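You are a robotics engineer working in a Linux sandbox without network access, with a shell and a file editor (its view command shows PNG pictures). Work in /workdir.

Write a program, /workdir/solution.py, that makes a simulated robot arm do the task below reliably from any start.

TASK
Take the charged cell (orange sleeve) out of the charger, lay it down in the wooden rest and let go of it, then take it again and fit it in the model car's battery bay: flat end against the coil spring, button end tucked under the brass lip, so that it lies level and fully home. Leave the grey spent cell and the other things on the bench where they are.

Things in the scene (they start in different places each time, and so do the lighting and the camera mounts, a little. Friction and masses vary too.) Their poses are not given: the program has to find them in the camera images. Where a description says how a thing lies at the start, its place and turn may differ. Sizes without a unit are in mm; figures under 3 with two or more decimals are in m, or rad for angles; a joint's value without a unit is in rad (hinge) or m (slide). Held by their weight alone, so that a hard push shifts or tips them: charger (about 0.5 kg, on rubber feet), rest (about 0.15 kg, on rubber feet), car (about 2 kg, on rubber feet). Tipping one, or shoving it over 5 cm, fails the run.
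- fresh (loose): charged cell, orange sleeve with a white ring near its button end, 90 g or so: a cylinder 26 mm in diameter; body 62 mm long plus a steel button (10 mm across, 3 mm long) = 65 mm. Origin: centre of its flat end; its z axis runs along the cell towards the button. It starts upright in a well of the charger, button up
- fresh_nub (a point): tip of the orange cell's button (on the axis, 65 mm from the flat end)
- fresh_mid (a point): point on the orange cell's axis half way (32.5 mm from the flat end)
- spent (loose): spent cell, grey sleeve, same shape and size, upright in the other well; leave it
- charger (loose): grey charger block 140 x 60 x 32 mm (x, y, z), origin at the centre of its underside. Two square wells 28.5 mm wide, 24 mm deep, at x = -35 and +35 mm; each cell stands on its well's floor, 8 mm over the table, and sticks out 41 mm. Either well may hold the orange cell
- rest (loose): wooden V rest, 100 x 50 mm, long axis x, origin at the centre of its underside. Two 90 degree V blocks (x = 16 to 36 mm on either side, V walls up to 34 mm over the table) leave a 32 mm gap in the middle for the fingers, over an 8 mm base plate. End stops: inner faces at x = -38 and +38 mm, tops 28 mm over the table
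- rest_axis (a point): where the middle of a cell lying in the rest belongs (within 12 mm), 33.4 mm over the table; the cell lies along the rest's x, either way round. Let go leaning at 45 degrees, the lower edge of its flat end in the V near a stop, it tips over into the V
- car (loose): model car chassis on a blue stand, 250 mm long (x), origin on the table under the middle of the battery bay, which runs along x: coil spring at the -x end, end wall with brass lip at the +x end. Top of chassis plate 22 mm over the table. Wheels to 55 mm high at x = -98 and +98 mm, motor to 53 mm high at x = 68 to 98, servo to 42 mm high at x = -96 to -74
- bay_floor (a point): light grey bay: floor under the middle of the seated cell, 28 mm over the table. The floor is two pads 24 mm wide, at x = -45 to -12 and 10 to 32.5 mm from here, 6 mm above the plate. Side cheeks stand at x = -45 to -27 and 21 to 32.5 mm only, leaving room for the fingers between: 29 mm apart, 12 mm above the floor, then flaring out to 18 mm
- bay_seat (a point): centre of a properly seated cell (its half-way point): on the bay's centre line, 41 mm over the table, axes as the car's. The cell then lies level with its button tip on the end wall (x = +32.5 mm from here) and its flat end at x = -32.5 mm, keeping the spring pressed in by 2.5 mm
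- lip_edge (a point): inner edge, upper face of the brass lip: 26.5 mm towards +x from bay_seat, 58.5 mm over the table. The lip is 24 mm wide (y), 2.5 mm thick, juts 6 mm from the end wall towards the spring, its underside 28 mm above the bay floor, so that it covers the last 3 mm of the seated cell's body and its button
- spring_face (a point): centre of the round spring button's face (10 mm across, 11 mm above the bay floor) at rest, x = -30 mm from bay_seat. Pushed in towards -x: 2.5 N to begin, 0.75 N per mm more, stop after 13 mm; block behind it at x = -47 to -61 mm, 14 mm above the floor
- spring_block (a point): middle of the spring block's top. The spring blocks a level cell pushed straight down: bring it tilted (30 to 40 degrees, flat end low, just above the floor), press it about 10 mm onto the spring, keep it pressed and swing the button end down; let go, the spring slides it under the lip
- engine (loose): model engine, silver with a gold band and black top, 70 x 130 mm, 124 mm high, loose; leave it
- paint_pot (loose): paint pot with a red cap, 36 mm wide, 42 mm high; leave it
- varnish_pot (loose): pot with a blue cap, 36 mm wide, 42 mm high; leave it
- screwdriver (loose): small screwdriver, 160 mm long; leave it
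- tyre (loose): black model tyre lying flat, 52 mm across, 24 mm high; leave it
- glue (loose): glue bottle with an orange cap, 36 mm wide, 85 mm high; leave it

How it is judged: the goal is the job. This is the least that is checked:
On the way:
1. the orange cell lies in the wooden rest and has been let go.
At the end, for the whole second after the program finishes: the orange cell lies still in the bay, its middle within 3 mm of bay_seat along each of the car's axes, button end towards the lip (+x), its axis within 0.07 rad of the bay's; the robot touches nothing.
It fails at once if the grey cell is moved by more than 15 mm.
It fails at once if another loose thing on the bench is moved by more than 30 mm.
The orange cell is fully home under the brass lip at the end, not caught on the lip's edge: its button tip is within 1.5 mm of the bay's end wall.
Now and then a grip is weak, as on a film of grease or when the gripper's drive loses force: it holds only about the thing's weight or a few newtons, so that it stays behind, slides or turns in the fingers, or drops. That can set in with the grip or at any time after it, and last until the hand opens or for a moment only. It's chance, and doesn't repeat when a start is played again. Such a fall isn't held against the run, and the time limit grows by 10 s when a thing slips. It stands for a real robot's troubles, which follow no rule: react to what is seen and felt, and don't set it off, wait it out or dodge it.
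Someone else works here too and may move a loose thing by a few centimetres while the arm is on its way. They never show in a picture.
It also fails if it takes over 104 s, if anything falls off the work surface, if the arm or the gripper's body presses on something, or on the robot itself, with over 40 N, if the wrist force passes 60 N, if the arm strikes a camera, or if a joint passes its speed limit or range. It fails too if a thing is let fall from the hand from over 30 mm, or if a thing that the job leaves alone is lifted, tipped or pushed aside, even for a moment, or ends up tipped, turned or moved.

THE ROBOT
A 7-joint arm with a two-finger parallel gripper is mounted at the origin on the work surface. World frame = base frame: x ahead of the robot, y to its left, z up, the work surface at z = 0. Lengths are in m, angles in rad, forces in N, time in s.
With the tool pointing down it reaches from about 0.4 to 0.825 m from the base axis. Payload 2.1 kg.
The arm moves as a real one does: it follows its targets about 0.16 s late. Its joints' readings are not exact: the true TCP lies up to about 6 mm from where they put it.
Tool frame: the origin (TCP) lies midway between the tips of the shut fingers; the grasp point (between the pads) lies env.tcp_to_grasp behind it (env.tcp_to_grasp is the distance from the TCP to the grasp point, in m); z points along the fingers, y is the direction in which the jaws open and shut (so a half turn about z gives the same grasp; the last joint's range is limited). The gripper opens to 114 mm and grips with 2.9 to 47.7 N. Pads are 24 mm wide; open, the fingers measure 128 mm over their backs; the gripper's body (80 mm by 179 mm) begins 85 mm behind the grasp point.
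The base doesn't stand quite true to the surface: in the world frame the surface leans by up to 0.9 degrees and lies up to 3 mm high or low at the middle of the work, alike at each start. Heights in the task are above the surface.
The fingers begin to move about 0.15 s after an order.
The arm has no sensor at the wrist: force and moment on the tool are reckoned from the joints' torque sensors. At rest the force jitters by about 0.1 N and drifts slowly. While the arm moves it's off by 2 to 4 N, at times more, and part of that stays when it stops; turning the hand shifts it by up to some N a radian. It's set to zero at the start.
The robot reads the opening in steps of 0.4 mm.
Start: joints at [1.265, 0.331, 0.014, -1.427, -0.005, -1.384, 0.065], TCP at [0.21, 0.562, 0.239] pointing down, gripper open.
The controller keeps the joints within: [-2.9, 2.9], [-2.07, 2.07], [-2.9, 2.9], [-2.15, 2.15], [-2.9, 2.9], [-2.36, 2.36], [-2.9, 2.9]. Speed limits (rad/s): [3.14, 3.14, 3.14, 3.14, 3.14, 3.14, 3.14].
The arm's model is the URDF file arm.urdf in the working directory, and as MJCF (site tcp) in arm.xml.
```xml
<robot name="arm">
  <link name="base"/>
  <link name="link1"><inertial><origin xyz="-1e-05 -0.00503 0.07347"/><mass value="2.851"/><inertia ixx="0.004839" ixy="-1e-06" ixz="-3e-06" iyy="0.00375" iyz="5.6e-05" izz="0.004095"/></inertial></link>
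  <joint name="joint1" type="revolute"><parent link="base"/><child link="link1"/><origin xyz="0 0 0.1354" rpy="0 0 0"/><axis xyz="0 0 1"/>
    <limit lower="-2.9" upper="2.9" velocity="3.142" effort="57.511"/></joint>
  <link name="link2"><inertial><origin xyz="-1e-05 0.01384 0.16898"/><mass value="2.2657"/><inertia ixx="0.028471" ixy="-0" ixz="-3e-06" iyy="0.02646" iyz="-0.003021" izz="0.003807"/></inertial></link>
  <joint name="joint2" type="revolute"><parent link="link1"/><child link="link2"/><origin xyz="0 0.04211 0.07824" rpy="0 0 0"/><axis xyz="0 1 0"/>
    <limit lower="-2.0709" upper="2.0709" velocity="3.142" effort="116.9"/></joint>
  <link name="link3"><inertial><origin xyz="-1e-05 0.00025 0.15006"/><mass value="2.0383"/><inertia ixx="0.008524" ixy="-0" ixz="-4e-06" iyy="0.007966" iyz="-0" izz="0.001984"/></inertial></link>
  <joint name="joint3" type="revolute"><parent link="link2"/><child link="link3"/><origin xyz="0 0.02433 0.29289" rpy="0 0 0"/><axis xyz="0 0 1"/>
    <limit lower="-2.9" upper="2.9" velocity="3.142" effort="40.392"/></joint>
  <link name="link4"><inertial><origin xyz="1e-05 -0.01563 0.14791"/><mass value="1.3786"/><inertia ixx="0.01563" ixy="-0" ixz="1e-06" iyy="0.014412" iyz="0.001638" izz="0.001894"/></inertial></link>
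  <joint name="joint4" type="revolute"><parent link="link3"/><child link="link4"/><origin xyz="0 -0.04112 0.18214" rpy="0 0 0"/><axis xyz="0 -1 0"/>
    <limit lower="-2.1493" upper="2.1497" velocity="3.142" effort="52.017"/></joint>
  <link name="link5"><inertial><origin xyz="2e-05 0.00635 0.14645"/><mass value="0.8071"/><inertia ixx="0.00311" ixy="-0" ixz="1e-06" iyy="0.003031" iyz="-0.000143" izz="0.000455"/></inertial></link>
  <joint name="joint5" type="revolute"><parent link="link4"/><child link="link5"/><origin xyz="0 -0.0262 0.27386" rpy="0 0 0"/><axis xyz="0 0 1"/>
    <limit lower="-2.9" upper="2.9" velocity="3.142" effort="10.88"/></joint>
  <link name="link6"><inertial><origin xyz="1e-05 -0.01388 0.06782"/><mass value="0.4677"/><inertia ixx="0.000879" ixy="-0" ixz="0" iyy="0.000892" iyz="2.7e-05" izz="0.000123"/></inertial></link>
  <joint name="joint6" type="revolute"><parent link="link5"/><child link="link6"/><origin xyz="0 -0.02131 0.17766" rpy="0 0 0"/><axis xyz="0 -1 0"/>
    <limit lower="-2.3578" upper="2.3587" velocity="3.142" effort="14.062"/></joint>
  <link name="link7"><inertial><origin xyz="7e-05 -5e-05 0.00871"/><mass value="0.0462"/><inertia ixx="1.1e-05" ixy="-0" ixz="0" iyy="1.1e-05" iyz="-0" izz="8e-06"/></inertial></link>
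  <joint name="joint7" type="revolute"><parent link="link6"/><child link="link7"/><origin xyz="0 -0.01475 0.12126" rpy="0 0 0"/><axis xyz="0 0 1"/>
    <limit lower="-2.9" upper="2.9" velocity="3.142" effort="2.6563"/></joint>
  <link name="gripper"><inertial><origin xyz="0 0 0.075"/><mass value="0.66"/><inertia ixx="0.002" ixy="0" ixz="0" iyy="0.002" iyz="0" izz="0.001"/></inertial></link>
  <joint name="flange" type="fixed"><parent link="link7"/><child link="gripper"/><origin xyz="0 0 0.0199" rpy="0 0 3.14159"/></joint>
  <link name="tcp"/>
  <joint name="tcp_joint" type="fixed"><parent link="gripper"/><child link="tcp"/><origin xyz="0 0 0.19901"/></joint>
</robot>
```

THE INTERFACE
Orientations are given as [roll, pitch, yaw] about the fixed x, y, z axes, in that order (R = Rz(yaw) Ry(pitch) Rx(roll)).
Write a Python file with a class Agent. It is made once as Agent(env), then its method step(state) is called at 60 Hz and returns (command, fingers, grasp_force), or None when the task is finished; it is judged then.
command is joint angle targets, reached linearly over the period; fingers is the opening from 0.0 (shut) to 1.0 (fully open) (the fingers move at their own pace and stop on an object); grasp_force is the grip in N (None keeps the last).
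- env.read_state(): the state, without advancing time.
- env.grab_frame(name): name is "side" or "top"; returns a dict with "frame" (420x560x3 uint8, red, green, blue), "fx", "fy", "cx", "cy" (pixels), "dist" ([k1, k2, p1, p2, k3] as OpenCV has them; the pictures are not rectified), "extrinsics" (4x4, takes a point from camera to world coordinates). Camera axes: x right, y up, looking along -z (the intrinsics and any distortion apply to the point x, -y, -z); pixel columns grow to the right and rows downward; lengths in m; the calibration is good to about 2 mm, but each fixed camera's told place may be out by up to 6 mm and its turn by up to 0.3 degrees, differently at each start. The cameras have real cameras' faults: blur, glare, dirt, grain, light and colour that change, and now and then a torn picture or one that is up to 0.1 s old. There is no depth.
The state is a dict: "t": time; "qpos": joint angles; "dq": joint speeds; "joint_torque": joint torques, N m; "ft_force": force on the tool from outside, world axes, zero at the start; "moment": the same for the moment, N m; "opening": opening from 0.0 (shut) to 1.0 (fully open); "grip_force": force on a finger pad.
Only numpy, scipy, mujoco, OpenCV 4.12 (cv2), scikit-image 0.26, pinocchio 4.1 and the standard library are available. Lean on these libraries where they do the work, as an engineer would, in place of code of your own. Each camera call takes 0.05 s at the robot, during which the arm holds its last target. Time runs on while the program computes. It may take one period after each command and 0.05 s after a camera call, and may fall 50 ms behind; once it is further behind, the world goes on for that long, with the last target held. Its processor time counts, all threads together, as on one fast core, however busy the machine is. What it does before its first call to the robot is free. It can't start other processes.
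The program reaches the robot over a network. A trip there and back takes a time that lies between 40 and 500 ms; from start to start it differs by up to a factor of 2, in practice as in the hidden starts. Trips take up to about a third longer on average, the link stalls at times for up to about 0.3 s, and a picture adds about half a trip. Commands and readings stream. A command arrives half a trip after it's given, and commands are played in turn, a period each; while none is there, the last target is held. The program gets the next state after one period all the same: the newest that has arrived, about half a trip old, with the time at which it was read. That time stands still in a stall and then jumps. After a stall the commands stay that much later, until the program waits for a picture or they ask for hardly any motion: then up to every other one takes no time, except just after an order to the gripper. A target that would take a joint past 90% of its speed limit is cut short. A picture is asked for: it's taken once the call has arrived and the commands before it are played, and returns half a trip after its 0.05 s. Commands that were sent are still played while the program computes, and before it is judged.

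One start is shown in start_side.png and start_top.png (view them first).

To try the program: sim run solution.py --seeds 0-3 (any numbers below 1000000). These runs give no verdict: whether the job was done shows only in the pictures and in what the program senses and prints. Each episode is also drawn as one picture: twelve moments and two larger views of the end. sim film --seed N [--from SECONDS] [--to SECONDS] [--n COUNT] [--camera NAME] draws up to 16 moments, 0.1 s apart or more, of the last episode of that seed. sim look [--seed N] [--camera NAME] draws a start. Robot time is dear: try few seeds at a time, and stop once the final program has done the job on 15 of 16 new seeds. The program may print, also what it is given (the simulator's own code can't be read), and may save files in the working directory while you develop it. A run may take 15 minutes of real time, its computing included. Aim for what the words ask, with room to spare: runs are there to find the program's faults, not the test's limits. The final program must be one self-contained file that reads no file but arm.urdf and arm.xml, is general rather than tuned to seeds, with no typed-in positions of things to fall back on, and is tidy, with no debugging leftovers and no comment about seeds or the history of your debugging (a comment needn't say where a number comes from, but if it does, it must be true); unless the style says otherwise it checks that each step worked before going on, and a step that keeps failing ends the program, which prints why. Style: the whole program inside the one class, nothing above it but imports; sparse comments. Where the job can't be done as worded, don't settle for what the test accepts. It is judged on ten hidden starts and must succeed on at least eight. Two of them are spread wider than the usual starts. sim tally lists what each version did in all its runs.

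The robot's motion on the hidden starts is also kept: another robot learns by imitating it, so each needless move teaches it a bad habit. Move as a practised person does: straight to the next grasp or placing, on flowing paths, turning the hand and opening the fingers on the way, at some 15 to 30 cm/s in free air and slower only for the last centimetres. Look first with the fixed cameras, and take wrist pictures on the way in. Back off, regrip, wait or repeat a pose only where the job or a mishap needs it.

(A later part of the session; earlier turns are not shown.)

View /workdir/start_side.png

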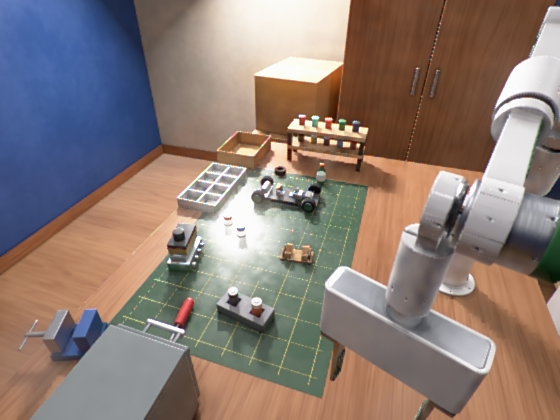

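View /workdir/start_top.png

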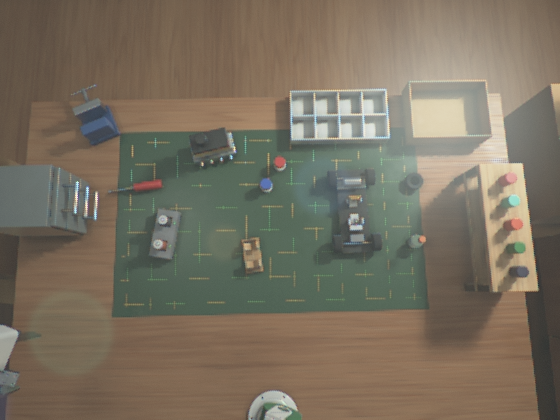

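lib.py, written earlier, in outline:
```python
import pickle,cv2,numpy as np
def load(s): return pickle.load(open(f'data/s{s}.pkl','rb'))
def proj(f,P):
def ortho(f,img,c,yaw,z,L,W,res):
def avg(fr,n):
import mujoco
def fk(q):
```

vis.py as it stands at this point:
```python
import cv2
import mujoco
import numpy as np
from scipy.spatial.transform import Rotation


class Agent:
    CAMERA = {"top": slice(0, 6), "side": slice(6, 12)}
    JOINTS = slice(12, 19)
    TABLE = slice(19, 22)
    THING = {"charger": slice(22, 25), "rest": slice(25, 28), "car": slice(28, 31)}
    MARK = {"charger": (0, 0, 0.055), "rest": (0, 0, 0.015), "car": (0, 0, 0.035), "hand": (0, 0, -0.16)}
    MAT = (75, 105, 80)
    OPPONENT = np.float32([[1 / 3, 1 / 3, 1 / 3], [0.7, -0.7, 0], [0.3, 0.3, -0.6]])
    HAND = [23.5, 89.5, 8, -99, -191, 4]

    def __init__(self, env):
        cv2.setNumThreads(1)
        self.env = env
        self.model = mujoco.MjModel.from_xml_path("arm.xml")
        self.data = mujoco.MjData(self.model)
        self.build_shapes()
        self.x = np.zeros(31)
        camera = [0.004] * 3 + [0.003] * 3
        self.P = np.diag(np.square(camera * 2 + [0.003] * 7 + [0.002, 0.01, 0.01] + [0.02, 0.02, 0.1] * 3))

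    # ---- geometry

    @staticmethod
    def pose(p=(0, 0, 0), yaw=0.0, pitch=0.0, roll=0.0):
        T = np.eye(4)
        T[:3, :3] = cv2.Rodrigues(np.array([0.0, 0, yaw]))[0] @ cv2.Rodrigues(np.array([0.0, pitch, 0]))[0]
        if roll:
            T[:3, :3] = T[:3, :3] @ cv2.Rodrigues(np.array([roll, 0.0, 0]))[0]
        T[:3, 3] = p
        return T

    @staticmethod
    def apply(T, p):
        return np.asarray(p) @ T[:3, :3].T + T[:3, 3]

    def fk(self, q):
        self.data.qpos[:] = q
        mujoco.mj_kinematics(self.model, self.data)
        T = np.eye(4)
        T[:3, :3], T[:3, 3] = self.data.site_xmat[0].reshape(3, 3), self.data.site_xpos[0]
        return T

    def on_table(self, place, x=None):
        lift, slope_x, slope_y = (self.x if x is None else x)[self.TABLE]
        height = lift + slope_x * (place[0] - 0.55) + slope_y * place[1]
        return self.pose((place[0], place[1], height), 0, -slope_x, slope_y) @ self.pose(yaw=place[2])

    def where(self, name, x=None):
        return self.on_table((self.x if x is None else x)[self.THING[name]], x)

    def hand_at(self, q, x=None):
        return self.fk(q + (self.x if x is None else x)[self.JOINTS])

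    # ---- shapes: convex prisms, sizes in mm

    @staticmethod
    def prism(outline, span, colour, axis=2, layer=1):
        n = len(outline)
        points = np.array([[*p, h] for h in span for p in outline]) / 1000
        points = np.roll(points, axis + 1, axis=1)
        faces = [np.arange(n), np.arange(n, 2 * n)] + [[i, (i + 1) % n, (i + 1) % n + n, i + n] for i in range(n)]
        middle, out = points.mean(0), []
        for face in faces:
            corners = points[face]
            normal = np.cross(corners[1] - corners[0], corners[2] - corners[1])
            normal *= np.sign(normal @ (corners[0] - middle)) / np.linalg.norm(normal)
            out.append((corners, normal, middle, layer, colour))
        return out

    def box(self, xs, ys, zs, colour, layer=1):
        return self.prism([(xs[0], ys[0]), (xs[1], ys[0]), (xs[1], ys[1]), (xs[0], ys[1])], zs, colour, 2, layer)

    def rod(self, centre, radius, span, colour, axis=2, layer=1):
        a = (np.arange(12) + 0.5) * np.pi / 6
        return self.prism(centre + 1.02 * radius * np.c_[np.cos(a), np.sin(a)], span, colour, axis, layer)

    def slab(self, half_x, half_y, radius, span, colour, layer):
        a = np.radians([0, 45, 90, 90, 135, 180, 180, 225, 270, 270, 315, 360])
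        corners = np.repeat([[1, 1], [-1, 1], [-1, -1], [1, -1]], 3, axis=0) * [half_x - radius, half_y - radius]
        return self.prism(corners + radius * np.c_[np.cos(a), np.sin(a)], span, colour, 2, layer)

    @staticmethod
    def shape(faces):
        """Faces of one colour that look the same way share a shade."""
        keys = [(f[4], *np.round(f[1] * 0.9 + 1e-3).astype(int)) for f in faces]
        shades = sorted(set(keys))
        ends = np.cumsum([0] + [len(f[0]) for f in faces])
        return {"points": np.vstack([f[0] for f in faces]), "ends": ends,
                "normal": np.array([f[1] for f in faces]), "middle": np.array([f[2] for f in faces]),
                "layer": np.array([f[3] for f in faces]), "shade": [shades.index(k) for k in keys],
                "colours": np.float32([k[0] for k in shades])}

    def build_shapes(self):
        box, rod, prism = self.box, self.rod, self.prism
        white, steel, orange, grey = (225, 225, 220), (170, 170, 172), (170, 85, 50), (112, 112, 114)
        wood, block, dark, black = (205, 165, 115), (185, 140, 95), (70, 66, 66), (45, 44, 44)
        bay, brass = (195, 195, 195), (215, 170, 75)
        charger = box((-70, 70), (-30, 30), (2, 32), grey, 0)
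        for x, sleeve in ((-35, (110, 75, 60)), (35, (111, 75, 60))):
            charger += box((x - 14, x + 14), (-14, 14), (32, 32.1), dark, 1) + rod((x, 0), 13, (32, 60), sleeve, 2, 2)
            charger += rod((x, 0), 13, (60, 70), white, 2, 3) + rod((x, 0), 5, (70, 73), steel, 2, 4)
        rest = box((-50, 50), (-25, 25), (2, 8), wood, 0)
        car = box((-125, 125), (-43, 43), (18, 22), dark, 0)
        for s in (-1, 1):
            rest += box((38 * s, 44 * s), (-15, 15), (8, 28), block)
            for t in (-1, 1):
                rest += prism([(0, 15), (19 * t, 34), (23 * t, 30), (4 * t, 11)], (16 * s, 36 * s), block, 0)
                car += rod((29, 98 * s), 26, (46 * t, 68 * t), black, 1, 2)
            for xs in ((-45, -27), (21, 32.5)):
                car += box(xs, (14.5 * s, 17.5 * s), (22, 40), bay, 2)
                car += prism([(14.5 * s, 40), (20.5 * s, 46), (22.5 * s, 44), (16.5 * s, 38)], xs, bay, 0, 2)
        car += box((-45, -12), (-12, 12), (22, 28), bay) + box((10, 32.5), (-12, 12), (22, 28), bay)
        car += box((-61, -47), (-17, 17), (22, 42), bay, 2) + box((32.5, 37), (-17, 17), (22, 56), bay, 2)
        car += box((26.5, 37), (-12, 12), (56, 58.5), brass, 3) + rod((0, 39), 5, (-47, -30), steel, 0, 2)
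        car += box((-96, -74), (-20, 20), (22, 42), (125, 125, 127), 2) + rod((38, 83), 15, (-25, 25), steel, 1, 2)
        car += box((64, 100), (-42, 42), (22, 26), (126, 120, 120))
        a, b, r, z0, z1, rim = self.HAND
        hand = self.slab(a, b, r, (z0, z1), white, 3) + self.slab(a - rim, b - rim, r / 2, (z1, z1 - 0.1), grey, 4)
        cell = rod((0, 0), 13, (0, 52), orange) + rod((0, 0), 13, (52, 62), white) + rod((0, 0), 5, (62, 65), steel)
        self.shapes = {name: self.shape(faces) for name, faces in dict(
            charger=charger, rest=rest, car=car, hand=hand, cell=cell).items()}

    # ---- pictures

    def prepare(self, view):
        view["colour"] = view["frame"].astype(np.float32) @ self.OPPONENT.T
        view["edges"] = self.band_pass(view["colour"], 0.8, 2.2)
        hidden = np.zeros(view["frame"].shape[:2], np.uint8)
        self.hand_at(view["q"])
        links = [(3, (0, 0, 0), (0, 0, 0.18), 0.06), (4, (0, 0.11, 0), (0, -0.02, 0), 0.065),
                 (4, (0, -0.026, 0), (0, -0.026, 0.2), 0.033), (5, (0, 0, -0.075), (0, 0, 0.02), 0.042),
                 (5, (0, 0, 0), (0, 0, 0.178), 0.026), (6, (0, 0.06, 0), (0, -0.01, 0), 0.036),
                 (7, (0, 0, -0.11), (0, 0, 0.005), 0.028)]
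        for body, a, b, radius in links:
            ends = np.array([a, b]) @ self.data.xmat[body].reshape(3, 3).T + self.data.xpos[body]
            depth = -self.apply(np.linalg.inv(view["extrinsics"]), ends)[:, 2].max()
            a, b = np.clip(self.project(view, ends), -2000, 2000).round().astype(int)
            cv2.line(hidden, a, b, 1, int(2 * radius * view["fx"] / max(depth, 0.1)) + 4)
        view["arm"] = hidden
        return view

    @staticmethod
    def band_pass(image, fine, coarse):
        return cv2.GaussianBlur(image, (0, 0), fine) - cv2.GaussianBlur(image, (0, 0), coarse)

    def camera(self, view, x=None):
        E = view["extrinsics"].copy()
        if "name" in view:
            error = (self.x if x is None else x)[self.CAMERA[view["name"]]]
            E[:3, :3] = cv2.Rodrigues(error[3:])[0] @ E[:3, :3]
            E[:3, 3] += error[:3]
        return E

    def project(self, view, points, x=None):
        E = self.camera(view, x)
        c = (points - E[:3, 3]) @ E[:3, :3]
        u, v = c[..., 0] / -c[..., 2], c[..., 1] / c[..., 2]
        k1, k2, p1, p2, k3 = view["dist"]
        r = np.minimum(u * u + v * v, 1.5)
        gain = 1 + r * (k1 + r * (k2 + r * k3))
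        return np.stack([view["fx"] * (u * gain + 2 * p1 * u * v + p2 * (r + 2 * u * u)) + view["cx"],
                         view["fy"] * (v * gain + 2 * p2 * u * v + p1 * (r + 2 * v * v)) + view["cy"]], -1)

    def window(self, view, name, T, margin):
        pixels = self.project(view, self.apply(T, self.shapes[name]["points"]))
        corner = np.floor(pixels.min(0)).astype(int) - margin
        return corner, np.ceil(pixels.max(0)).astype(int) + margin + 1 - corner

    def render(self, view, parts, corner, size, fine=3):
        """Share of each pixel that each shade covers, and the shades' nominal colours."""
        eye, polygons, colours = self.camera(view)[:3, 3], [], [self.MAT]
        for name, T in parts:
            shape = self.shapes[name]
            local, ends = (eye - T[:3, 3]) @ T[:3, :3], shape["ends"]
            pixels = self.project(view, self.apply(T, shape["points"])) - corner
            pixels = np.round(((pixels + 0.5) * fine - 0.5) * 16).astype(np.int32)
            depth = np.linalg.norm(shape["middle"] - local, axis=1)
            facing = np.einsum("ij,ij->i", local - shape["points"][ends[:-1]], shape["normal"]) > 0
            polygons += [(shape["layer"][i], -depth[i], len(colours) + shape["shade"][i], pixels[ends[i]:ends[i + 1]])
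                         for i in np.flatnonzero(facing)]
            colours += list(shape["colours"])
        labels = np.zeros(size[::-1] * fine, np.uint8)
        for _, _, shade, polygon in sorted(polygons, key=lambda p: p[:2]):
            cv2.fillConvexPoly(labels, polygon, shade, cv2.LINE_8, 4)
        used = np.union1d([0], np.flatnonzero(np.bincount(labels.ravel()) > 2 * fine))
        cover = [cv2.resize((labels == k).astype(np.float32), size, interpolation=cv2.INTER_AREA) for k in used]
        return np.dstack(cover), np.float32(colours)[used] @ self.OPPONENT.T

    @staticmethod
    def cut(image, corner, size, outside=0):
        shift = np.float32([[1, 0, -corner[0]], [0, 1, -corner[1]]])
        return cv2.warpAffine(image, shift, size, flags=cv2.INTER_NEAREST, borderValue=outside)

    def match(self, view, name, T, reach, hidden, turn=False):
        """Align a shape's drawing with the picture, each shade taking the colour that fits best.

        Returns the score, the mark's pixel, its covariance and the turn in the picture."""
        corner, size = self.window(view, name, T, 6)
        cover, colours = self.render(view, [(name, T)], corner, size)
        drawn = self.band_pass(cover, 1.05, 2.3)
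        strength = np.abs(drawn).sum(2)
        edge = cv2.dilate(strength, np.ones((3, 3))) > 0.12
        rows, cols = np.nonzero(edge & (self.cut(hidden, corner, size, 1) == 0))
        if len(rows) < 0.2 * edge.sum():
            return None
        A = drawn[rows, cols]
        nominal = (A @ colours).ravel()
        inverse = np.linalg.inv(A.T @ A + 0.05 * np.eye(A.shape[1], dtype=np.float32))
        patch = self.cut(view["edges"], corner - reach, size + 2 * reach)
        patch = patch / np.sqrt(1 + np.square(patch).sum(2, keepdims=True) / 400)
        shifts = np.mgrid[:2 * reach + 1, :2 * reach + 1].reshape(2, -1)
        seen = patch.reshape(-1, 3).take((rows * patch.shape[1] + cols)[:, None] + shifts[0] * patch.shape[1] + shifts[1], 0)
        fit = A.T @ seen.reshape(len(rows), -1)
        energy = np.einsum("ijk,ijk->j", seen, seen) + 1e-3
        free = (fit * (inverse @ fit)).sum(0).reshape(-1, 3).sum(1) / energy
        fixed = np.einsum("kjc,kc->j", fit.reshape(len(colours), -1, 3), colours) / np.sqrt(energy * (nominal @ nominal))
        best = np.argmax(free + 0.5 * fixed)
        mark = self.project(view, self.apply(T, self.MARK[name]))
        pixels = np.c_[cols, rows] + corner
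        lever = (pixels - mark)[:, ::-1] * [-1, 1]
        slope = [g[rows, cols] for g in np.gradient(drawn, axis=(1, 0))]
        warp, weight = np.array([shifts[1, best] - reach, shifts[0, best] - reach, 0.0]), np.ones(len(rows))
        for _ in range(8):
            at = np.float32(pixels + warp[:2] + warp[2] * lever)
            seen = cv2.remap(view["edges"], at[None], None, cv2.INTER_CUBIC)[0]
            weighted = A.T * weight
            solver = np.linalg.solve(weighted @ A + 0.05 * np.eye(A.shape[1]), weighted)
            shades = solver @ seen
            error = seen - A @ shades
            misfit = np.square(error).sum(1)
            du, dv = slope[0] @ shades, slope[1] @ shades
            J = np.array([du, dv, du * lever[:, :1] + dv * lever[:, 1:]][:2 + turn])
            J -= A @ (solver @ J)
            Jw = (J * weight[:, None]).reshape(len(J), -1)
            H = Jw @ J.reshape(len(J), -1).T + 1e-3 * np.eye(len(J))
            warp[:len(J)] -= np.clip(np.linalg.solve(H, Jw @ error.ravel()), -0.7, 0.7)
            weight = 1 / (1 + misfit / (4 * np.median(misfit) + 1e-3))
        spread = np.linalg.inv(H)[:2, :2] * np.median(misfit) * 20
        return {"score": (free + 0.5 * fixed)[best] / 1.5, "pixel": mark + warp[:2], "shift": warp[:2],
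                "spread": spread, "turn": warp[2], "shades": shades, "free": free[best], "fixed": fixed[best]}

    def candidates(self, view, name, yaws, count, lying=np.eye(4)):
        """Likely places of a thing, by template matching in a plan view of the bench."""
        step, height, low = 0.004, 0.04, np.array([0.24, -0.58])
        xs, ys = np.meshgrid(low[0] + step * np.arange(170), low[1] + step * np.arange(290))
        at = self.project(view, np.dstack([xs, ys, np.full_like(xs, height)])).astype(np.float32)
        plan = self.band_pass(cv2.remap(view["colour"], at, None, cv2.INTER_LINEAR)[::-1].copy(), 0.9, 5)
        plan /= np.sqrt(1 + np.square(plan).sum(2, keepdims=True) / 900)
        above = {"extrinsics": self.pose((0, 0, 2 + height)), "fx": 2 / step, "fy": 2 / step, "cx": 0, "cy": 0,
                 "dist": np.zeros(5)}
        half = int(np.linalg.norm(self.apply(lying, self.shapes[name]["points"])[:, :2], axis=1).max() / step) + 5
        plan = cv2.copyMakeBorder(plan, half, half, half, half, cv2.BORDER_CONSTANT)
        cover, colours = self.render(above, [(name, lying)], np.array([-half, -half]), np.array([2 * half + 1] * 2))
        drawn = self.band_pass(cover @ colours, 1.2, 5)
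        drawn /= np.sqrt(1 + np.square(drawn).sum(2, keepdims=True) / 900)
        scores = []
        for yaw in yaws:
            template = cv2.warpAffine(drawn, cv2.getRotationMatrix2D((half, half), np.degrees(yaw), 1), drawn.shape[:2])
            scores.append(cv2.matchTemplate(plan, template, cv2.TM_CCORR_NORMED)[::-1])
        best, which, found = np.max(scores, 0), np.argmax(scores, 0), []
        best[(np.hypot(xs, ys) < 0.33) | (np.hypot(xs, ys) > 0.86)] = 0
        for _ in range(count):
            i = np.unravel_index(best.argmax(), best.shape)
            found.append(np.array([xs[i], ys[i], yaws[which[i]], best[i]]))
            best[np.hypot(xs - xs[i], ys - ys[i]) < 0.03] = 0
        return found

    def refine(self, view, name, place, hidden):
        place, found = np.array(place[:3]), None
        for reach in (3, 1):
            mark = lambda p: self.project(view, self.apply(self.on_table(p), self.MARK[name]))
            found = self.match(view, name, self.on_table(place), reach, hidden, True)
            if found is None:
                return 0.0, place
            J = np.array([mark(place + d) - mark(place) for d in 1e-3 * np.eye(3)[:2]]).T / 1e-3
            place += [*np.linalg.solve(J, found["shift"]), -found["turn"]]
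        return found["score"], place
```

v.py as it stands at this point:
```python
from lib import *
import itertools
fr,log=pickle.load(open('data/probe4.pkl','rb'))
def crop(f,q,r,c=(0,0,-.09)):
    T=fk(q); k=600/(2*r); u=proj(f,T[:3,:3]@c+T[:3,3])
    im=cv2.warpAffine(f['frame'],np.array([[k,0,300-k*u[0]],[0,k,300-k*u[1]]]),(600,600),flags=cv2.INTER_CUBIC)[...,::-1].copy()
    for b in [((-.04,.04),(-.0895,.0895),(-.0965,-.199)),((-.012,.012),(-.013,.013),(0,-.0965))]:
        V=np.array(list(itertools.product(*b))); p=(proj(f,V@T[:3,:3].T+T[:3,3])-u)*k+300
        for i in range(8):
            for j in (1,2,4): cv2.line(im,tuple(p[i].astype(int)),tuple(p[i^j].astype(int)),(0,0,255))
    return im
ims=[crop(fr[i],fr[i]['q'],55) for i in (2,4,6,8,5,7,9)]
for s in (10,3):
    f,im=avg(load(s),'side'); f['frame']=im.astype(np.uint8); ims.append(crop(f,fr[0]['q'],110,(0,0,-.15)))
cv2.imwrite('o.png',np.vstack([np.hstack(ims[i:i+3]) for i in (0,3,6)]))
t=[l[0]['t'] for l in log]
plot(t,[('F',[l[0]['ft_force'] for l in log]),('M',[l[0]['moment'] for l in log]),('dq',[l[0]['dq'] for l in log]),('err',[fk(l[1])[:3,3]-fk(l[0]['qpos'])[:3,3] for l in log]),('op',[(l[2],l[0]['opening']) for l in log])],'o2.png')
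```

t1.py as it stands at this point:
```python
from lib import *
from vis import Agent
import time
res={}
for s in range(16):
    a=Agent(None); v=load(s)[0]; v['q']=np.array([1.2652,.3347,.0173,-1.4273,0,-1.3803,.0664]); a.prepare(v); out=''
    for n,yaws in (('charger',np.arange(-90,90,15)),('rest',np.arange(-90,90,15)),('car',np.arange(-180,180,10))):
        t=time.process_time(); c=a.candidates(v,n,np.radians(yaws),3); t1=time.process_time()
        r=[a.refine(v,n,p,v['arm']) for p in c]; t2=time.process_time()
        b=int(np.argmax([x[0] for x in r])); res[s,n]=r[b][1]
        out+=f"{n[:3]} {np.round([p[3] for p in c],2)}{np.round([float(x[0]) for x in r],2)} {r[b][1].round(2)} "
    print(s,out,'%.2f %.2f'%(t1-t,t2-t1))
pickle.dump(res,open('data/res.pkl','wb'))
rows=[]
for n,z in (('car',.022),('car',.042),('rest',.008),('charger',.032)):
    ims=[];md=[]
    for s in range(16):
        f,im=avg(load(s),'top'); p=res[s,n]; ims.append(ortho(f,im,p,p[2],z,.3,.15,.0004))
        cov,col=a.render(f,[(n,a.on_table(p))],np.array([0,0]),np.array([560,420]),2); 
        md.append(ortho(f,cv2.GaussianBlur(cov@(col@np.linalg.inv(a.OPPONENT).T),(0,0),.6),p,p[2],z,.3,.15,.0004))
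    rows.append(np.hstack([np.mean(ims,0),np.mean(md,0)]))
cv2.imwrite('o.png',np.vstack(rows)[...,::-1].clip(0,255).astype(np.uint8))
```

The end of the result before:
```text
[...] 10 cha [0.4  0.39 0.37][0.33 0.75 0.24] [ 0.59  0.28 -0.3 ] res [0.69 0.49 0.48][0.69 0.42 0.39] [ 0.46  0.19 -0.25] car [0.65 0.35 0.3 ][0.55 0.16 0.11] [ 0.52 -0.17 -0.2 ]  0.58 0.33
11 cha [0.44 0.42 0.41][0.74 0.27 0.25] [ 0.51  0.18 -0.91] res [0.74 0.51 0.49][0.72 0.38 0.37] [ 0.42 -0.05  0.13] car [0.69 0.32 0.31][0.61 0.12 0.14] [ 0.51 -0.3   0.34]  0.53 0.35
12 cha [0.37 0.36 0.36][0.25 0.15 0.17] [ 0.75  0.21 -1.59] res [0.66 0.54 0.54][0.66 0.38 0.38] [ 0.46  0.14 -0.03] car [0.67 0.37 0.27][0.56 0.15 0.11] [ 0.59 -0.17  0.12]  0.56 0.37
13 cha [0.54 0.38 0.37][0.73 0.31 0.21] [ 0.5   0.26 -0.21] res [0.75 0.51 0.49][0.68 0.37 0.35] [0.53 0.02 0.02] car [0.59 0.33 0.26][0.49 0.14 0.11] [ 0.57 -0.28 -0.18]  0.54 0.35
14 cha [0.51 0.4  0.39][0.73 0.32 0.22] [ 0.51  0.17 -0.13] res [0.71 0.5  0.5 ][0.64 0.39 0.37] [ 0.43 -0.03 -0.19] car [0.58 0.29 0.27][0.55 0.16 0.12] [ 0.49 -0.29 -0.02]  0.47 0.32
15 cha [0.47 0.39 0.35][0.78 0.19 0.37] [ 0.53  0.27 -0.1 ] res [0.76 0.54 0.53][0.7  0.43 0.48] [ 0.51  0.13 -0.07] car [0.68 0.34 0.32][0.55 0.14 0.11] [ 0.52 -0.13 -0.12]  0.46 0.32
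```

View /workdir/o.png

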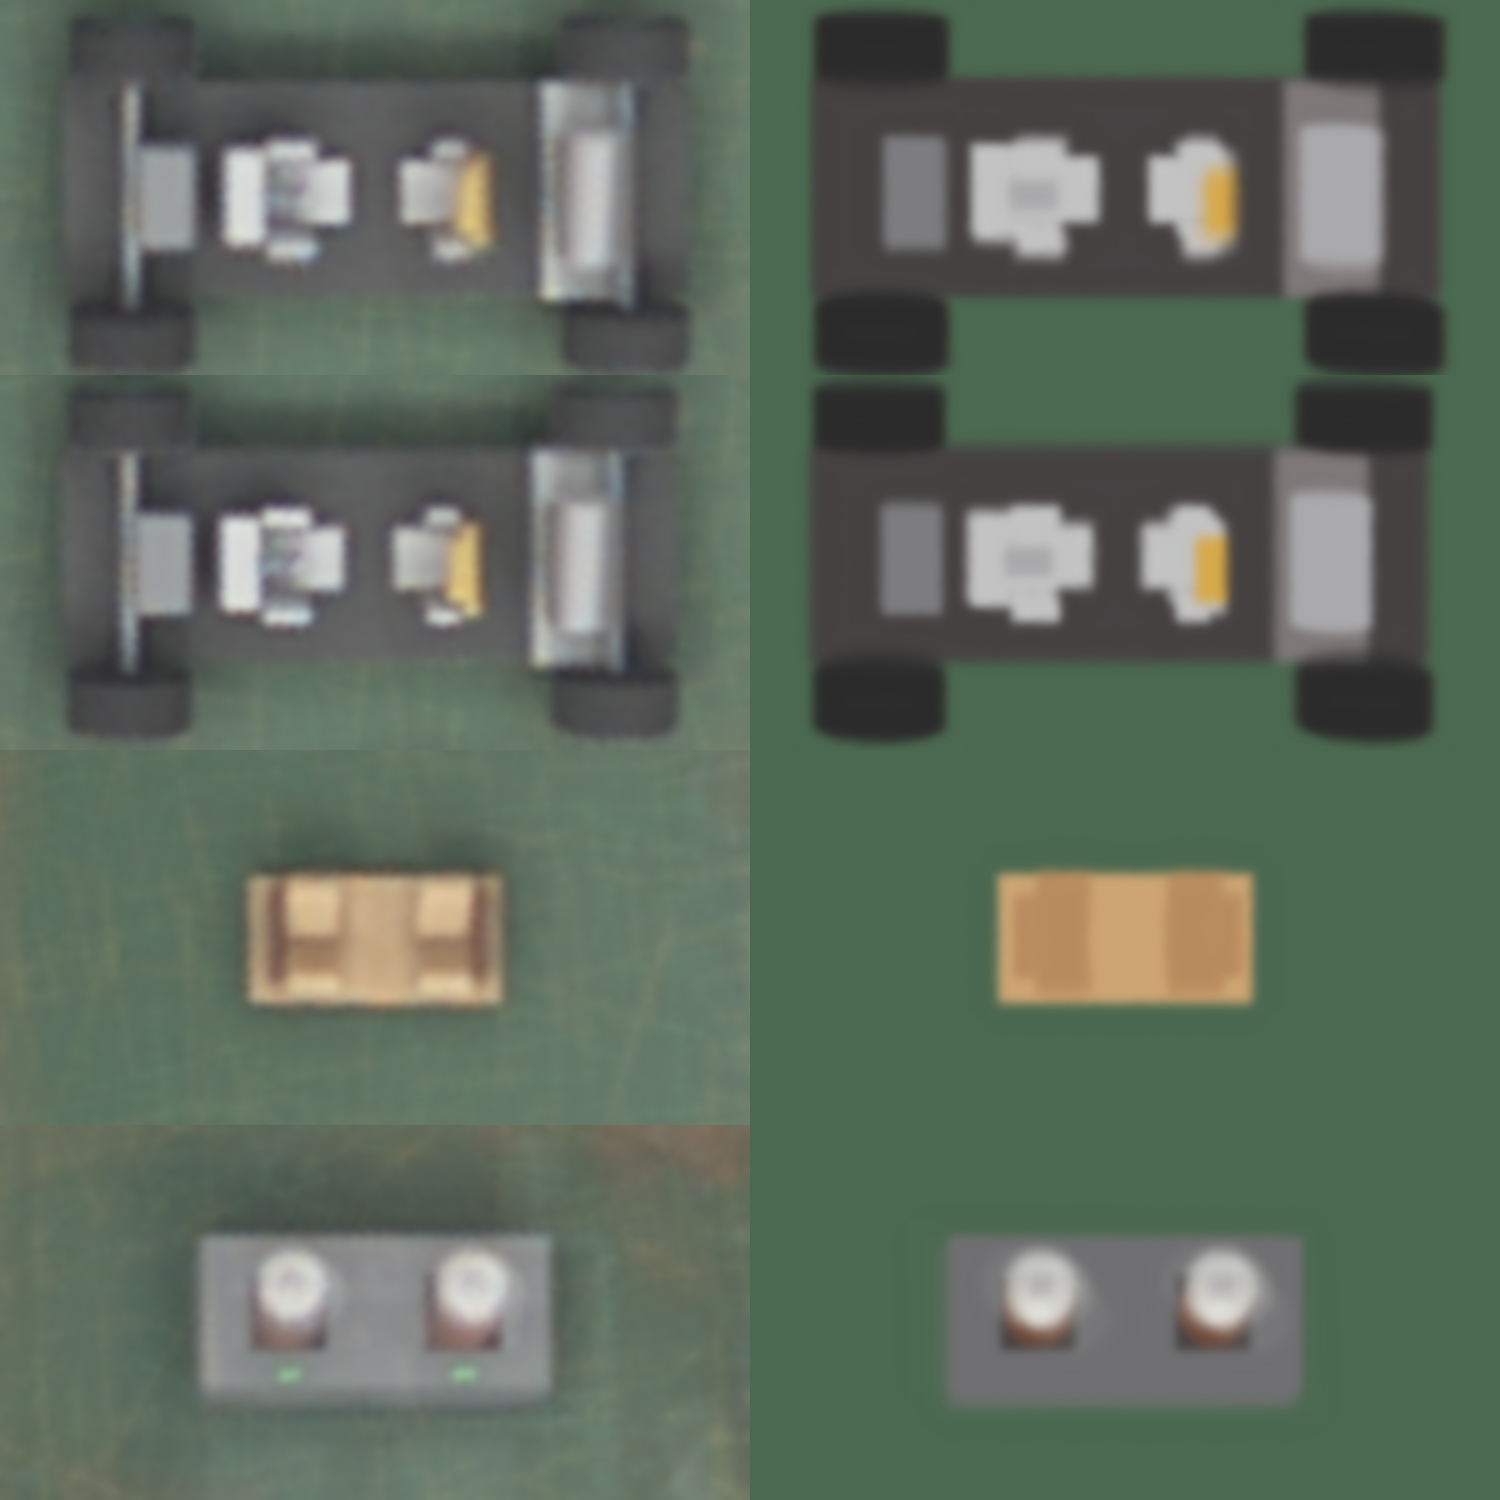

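```bash
cd /workdir; python - <<'E'
s=open('vis.py').read()
s=s.replace('"charger": (0, 0, 0.055)','"charger": (0, 0, 0.065)').replace('step, height, low = 0.004, 0.04,','step, height, low = 0.004, self.MARK[name][2],')
s=s.replace('box((32.5, 37), (-17, 17), (22, 56), bay, 2)','box((32.5, 37), (-17, 17), (22, 56), brass, 2)')
s=s.replace('box((26.5, 37), (-12, 12), (56, 58.5), brass, 3)','box((26.5, 32.5), (-12, 12), (56, 58.5), brass, 3)')
s=s.replace('car += box((64, 100), (-42, 42), (22, 26), (126, 120, 120))','car += box((64, 90), (-43, 43), (22, 25), (150, 150, 150))')
s=s.replace('''            for xs in ((-45''','''            car += rod((29, 98 * s), 2, (-46, 46), steel, 1, 2)
            for xs in ((-45''')
s=s.replace('rest += box((38 * s, 44 * s), (-15, 15), (8, 28), block)','rest += box((38 * s, 44 * s), (-20, 20), (8, 28), (140, 100, 75))').replace('(185, 140, 95)','(200, 160, 110)')
s=s.replace('(70, 66, 66), (45, 44, 44)','(72, 72, 72), (52, 52, 52)').replace('(125, 125, 127)','(140, 140, 142)').replace('(112, 112, 114)','(120, 120, 122)')
s=s.replace('(32, 60), sleeve','(32, 62), sleeve').replace('(60, 70), white','(62, 70), white').replace("(70, 73), steel","(70, 73), (200, 200, 200)")
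open('vis.py','w').write(s)
E
sed -i 's/np.radians(yaws),3)/np.radians(yaws),4)/' t1.py
export OMP_NUM_THREADS=1 OPENBLAS_NUM_THREADS=1; python t1.py | cut -c1-230
cat > t2.py <<'E'
from lib import *
from vis import Agent
from scipy.optimize import minimize
a=Agent(None); fr,log=pickle.load(open('data/probe4.pkl','rb')); V=[]
for f in fr[1:]: f['q']=f['st']['qpos']; V.append(a.prepare(f))
for s in (0,1,3,6,10,12,13):
    f=load(s)[1]; f['q']=fr[0]['q']; V.append(a.prepare(f))
def ev(h,pr=False):
    a.HAND=h; a.build_shapes(); o=[]
    for v in V:
        m=a.match(v,'hand',a.fk(v['q']),6,v['arm'])
        o.append(m['free'])
        if pr: print(v['name'],'%.2f %.2f'%(m['free'],m['fixed']),m['shift'].round(2),np.sqrt(np.diag(m['spread'])).round(2))
    return -np.mean(o)
h=np.array(a.HAND,float); print(ev(h,1))
for it in range(2):
  for i in range(6):
    ds=np.array([-3,-1.5,0,1.5,3])/(1+it); r=[ev(h+d*np.eye(6)[i]) if (h+d*np.eye(6)[i])[5]>.5 else 0 for d in ds]; h[i]+=ds[np.argmin(r)]; print(i,h,np.round(r,3))
ev(h,1)
ims=[]
for v in V[1:13]:
    T=a.fk(v['q']); m=a.match(v,'hand',T,6,v['arm']); c=m['pixel'].astype(int)-75
    cov,_=a.render(v,[('hand',T)],c-m['shift'],np.array([150,150])); im=a.cut(v['frame'],c,(150,150)).copy(); im[a.cut(v['arm'],c,(150,150))>0,2]=0
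    im=cv2.resize(im,None,fx=3,fy=3,interpolation=cv2.INTER_CUBIC); L=cv2.resize(cov,None,fx=3,fy=3).argmax(2)
    im[(L!=np.roll(L,1,0))|(L!=np.roll(L,1,1))]=(255,0,0); ims.append(im[...,::-1])
cv2.imwrite('o2.png',np.vstack([np.hstack(ims[i:i+4]) for i in (0,4,8)]))
E
python t2.py
```

View /workdir/o2.png

```text
0 cha [0.52 0.38 0.34 0.33][0.73 0.17 0.37 0.13] [0.56 0.25 0.39] res [0.78 0.5  0.49 0.49][0.66 0.47 0.45 0.45] [ 0.44 -0.03 -0.25] car [0.62 0.32 0.29 0.28][0.62 0.16 0.13 0.14] [ 0.47 -0.34  0.17]  0.58 0.46
1 cha [0.49 0.42 0.4  0.38][0.8  0.37 0.23 0.09] [ 0.61  0.16 -0.69] res [0.8  0.51 0.49 0.49][0.77 0.42 0.37 0.41] [0.44 0.16 0.25] car [0.65 0.32 0.28 0.28][0.6  0.14 0.11 0.09] [ 0.56 -0.18 -0.33]  0.52 0.52
2 cha [0.43 0.42 0.4  0.39][0.32 0.65 0.16 0.22] [ 0.58  0.35 -0.35] res [0.76 0.45 0.44 0.43][0.58 0.4  0.28 0.2 ] [ 0.49 -0.    0.33] car [0.58 0.3  0.27 0.27][0.47 0.12 0.13 0.11] [ 0.56 -0.31 -0.12]  0.53 0.40
3 cha [0.54 0.45 0.4  0.4 ][0.8  0.38 0.3  0.17] [0.38 0.31 0.05] res [0.78 0.49 0.48 0.47][0.77 0.43 0.39 0.43] [ 0.48  0.12 -0.14] car [0.73 0.37 0.3  0.29][0.62 0.16 0.09 0.11] [ 0.55 -0.19 -0.35]  0.48 0.49
4 cha [0.48 0.42 0.41 0.39][0.75 0.34 0.08 0.2 ] [ 0.42  0.38 -0.04] res [0.81 0.54 0.53 0.5 ][0.74 0.49 0.53 0.45] [0.48 0.22 0.33] car [0.74 0.38 0.29 0.28][0.67 0.14 0.11 0.15] [ 0.55 -0.14  0.14]  0.48 0.43
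5 cha [0.49 0.42 0.41 0.38][0.79 0.15 0.37 0.19] [0.61 0.27 0.11] res [0.75 0.49 0.48 0.47][0.75 0.5  0.38 0.45] [ 0.48  0.16 -0.07] car [0.68 0.33 0.28 0.28][0.64 0.17 0.1  0.14] [ 0.5  -0.16  0.04]  0.54 0.48
6 cha [0.43 0.42 0.42 0.39][0.27 0.7  0.2  0.21] [0.55 0.34 0.36] res [0.72 0.5  0.48 0.47][0.64 0.44 0.33 0.37] [ 0.45  0.04 -0.31] car [0.57 0.28 0.25 0.25][0.53 0.12 0.1  0.07] [ 0.45 -0.26  0.09]  0.54 0.49
7 cha [0.55 0.43 0.37 0.36][0.79 0.35 0.21 0.1 ] [ 0.53  0.2  -0.46] res [0.8  0.49 0.47 0.47][0.76 0.5  0.46 0.48] [ 0.44 -0.01  0.35] car [0.47 0.27 0.27 0.26][0.55 0.11 0.14 0.12] [ 0.54 -0.31 -0.2 ]  0.58 0.52
8 cha [0.44 0.42 0.38 0.38][0.76 0.35 0.22 0.33] [0.5  0.36 0.05] res [0.74 0.5  0.5  0.47][0.72 0.41 0.45 0.49] [ 0.49 -0.   -0.18] car [0.52 0.33 0.28 0.27][0.56 0.15 0.13 0.1 ] [ 0.6  -0.32  0.29]  0.48 0.43
9 cha [0.49 0.39 0.37 0.35][0.6  0.33 0.28 0.24] [0.46 0.34 0.5 ] res [0.69 0.46 0.44 0.43][0.67 0.18 0.26 0.26] [ 0.43 -0.01 -0.13] car [0.55 0.28 0.24 0.24][0.46 0.1  0.08 0.08] [ 0.48 -0.36 -0.16]  0.52 0.49
10 cha [0.44 0.42 0.38 0.37][0.76 0.35 0.12 0.16] [ 0.59  0.28 -0.3 ] res [0.74 0.48 0.46 0.46][0.74 0.49 0.4  0.45] [ 0.46  0.19 -0.25] car [0.66 0.37 0.3  0.28][0.58 0.16 0.09 0.1 ] [ 0.52 -0.17 -0.2 ]  0.56 0.53
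11 cha [0.48 0.46 0.46 0.45][0.18 0.75 0.18 0.19] [ 0.51  0.18 -0.91] res [0.77 0.5  0.49 0.47][0.75 0.43 0.41 0.41] [ 0.42 -0.05  0.13] car [0.72 0.34 0.32 0.3 ][0.66 0.14 0.11 0.09] [ 0.51 -0.3   0.34]  0.48 0.68
12 cha [0.37 0.36 0.35 0.35][0.75 0.17 0.11 0.14] [0.41 0.43 0.33] res [0.72 0.54 0.52 0.51][0.7  0.45 0.42 0.45] [ 0.46  0.14 -0.02] car [0.72 0.39 0.28 0.28][0.64 0.16 0.12 0.11] [ 0.59 -0.17  0.11]  0.54 0.45
13 cha [0.57 0.45 0.37 0.36][0.74 0.31 0.08 0.19] [ 0.5   0.26 -0.21] res [0.77 0.5  0.46 0.46][0.73 0.38 0.24 0.28] [0.53 0.02 0.02] car [0.61 0.34 0.28 0.27][0.56 0.14 0.11 0.11] [ 0.57 -0.28 -0.18]  0.56 0.44
14 cha [0.56 0.44 0.39 0.37][0.74 0.32 0.15 0.21] [ 0.51  0.17 -0.13] res [0.74 0.5  0.49 0.48][0.68 0.46 0.43 0.41] [ 0.43 -0.03 -0.19] car [0.6  0.31 0.26 0.26][0.61 0.17 0.1  0.11] [ 0.49 -0.29 -0.02]  0.47 0.41
15 cha [0.49 0.41 0.4  0.38][0.79 0.38 0.34 0.29] [ 0.53  0.27 -0.1 ] res [0.78 0.55 0.55 0.54][0.76 0.54 0.58 0.48] [ 0.51  0.13 -0.08] car [0.7  0.36 0.32 0.3 ][0.62 0.15 0.11 0.13] [ 0.52 -0.13 -0.12]  0.44 0.37
side 0.52 0.37 [-1.   -6.69] [0.13 0.1 ]
top 0.81 0.80 [-0.09  1.92] [0.16 0.09]
side 0.34 0.01 [ 1.38 -1.21] [0.21 0.25]
top 0.45 0.59 [-0.47 -2.54] [0.21 0.23]
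side 0.32 0.40 [-3.07 -2.49] [0.2  0.29]
top 0.53 0.62 [0.27 1.01] [0.17 0.14]
side 0.24 0.38 [-1.19 -3.91] [0.21 0.48]
top 0.67 0.73 [0.82 1.44] [0.12 0.11]
side 0.14 0.26 [-1.24 -2.76] [0.38 0.45]
top 0.74 0.74 [0.11 3.99] [0.16 0.17]
side 0.15 0.13 [0.46 0.46] [0.42 0.38]
side 0.53 0.39 [ 0.24 -5.51] [0.09 0.07]
side 0.56 0.45 [-0.23 -6.11] [0.1  0.08]
side 0.56 0.34 [ 0.96 -4.2 ] [0.08 0.06]
side 0.60 0.38 [ 2.86 -3.21] [0.09 0.07]
side 0.59 0.38 [ 1.59 -2.85] [0.09 0.07]
side 0.37 0.20 [ 0.88 -5.06] [0.16 0.12]
side 0.31 0.16 [ 2.67 -7.76] [0.11 0.08]
-0.46817964
0 [  23.5   89.5    8.   -99.  -191.     4. ] [-0.323 -0.414 -0.468 -0.424 -0.362]
1 [  23.5   89.5    8.   -99.  -191.     4. ] [-0.451 -0.465 -0.468 -0.449 -0.416]
2 [  23.5   89.5    8.   -99.  -191.     4. ] [-0.45  -0.461 -0.468 -0.467 -0.466]
3 [  23.5   89.5    8.  -102.  -191.     4. ] [-0.487 -0.479 -0.468 -0.463 -0.458]
4 [  23.5   89.5    8.  -102.  -191.     4. ] [-0.485 -0.485 -0.487 -0.478 -0.46 ]
5 [  23.5   89.5    8.  -102.  -191.     4. ] [-0.47  -0.474 -0.487 -0.474 -0.456]
0 [  23.5   89.5    8.  -102.  -191.     4. ] [-0.428 -0.466 -0.487 -0.475 -0.44 ]
1 [  23.5   89.5    8.  -102.  -191.     4. ] [-0.484 -0.485 -0.487 -0.484 -0.466]
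2 [  23.5    89.5     8.75 -102.   -191.      4.  ] [-0.481 -0.483 -0.487 -0.488 -0.485]
3 [  23.5    89.5     8.75 -103.5  -191.      4.  ] [-0.494 -0.491 -0.488 -0.484 -0.48 ]
4 [  23.5    89.5     8.75 -103.5  -191.75    4.  ] [-0.494 -0.495 -0.494 -0.494 -0.486]
5 [  23.5    89.5     8.75 -103.5  -191.75    4.75] [-0.484 -0.487 -0.495 -0.497 -0.487]
side 0.59 0.46 [-0.99 -6.23] [0.12 0.09]
top 0.80 0.82 [0.3  1.97] [0.16 0.09]
side 0.33 0.09 [ 1.38 -0.87] [0.2  0.24]
top 0.57 0.70 [-0.13 -1.54] [0.18 0.15]
side 0.41 0.48 [-2.62 -2.12] [0.15 0.22]
top 0.61 0.75 [0.51 0.97] [0.16 0.13]
side 0.26 0.38 [-0.11 -1.29] [0.22 0.45]
top 0.69 0.79 [0.77 1.61] [0.11 0.11]
side 0.17 0.30 [-0.79 -2.17] [0.37 0.44]
top 0.74 0.78 [0.11 4.02] [0.16 0.18]
side 0.17 0.15 [0.36 0.67] [0.42 0.38]
side 0.57 0.44 [ 0.14 -5.06] [0.1  0.07]
side 0.59 0.46 [-0.3  -5.51] [0.09 0.07]
side 0.55 0.41 [ 1.13 -3.78] [0.09 0.07]
side 0.57 0.43 [ 2.98 -2.9 ] [0.09 0.07]
side 0.58 0.41 [ 1.79 -2.23] [0.09 0.07]
side 0.35 0.30 [ 0.88 -4.99] [0.14 0.11]
side 0.38 0.26 [ 2.44 -7.15] [0.11 0.09]
```

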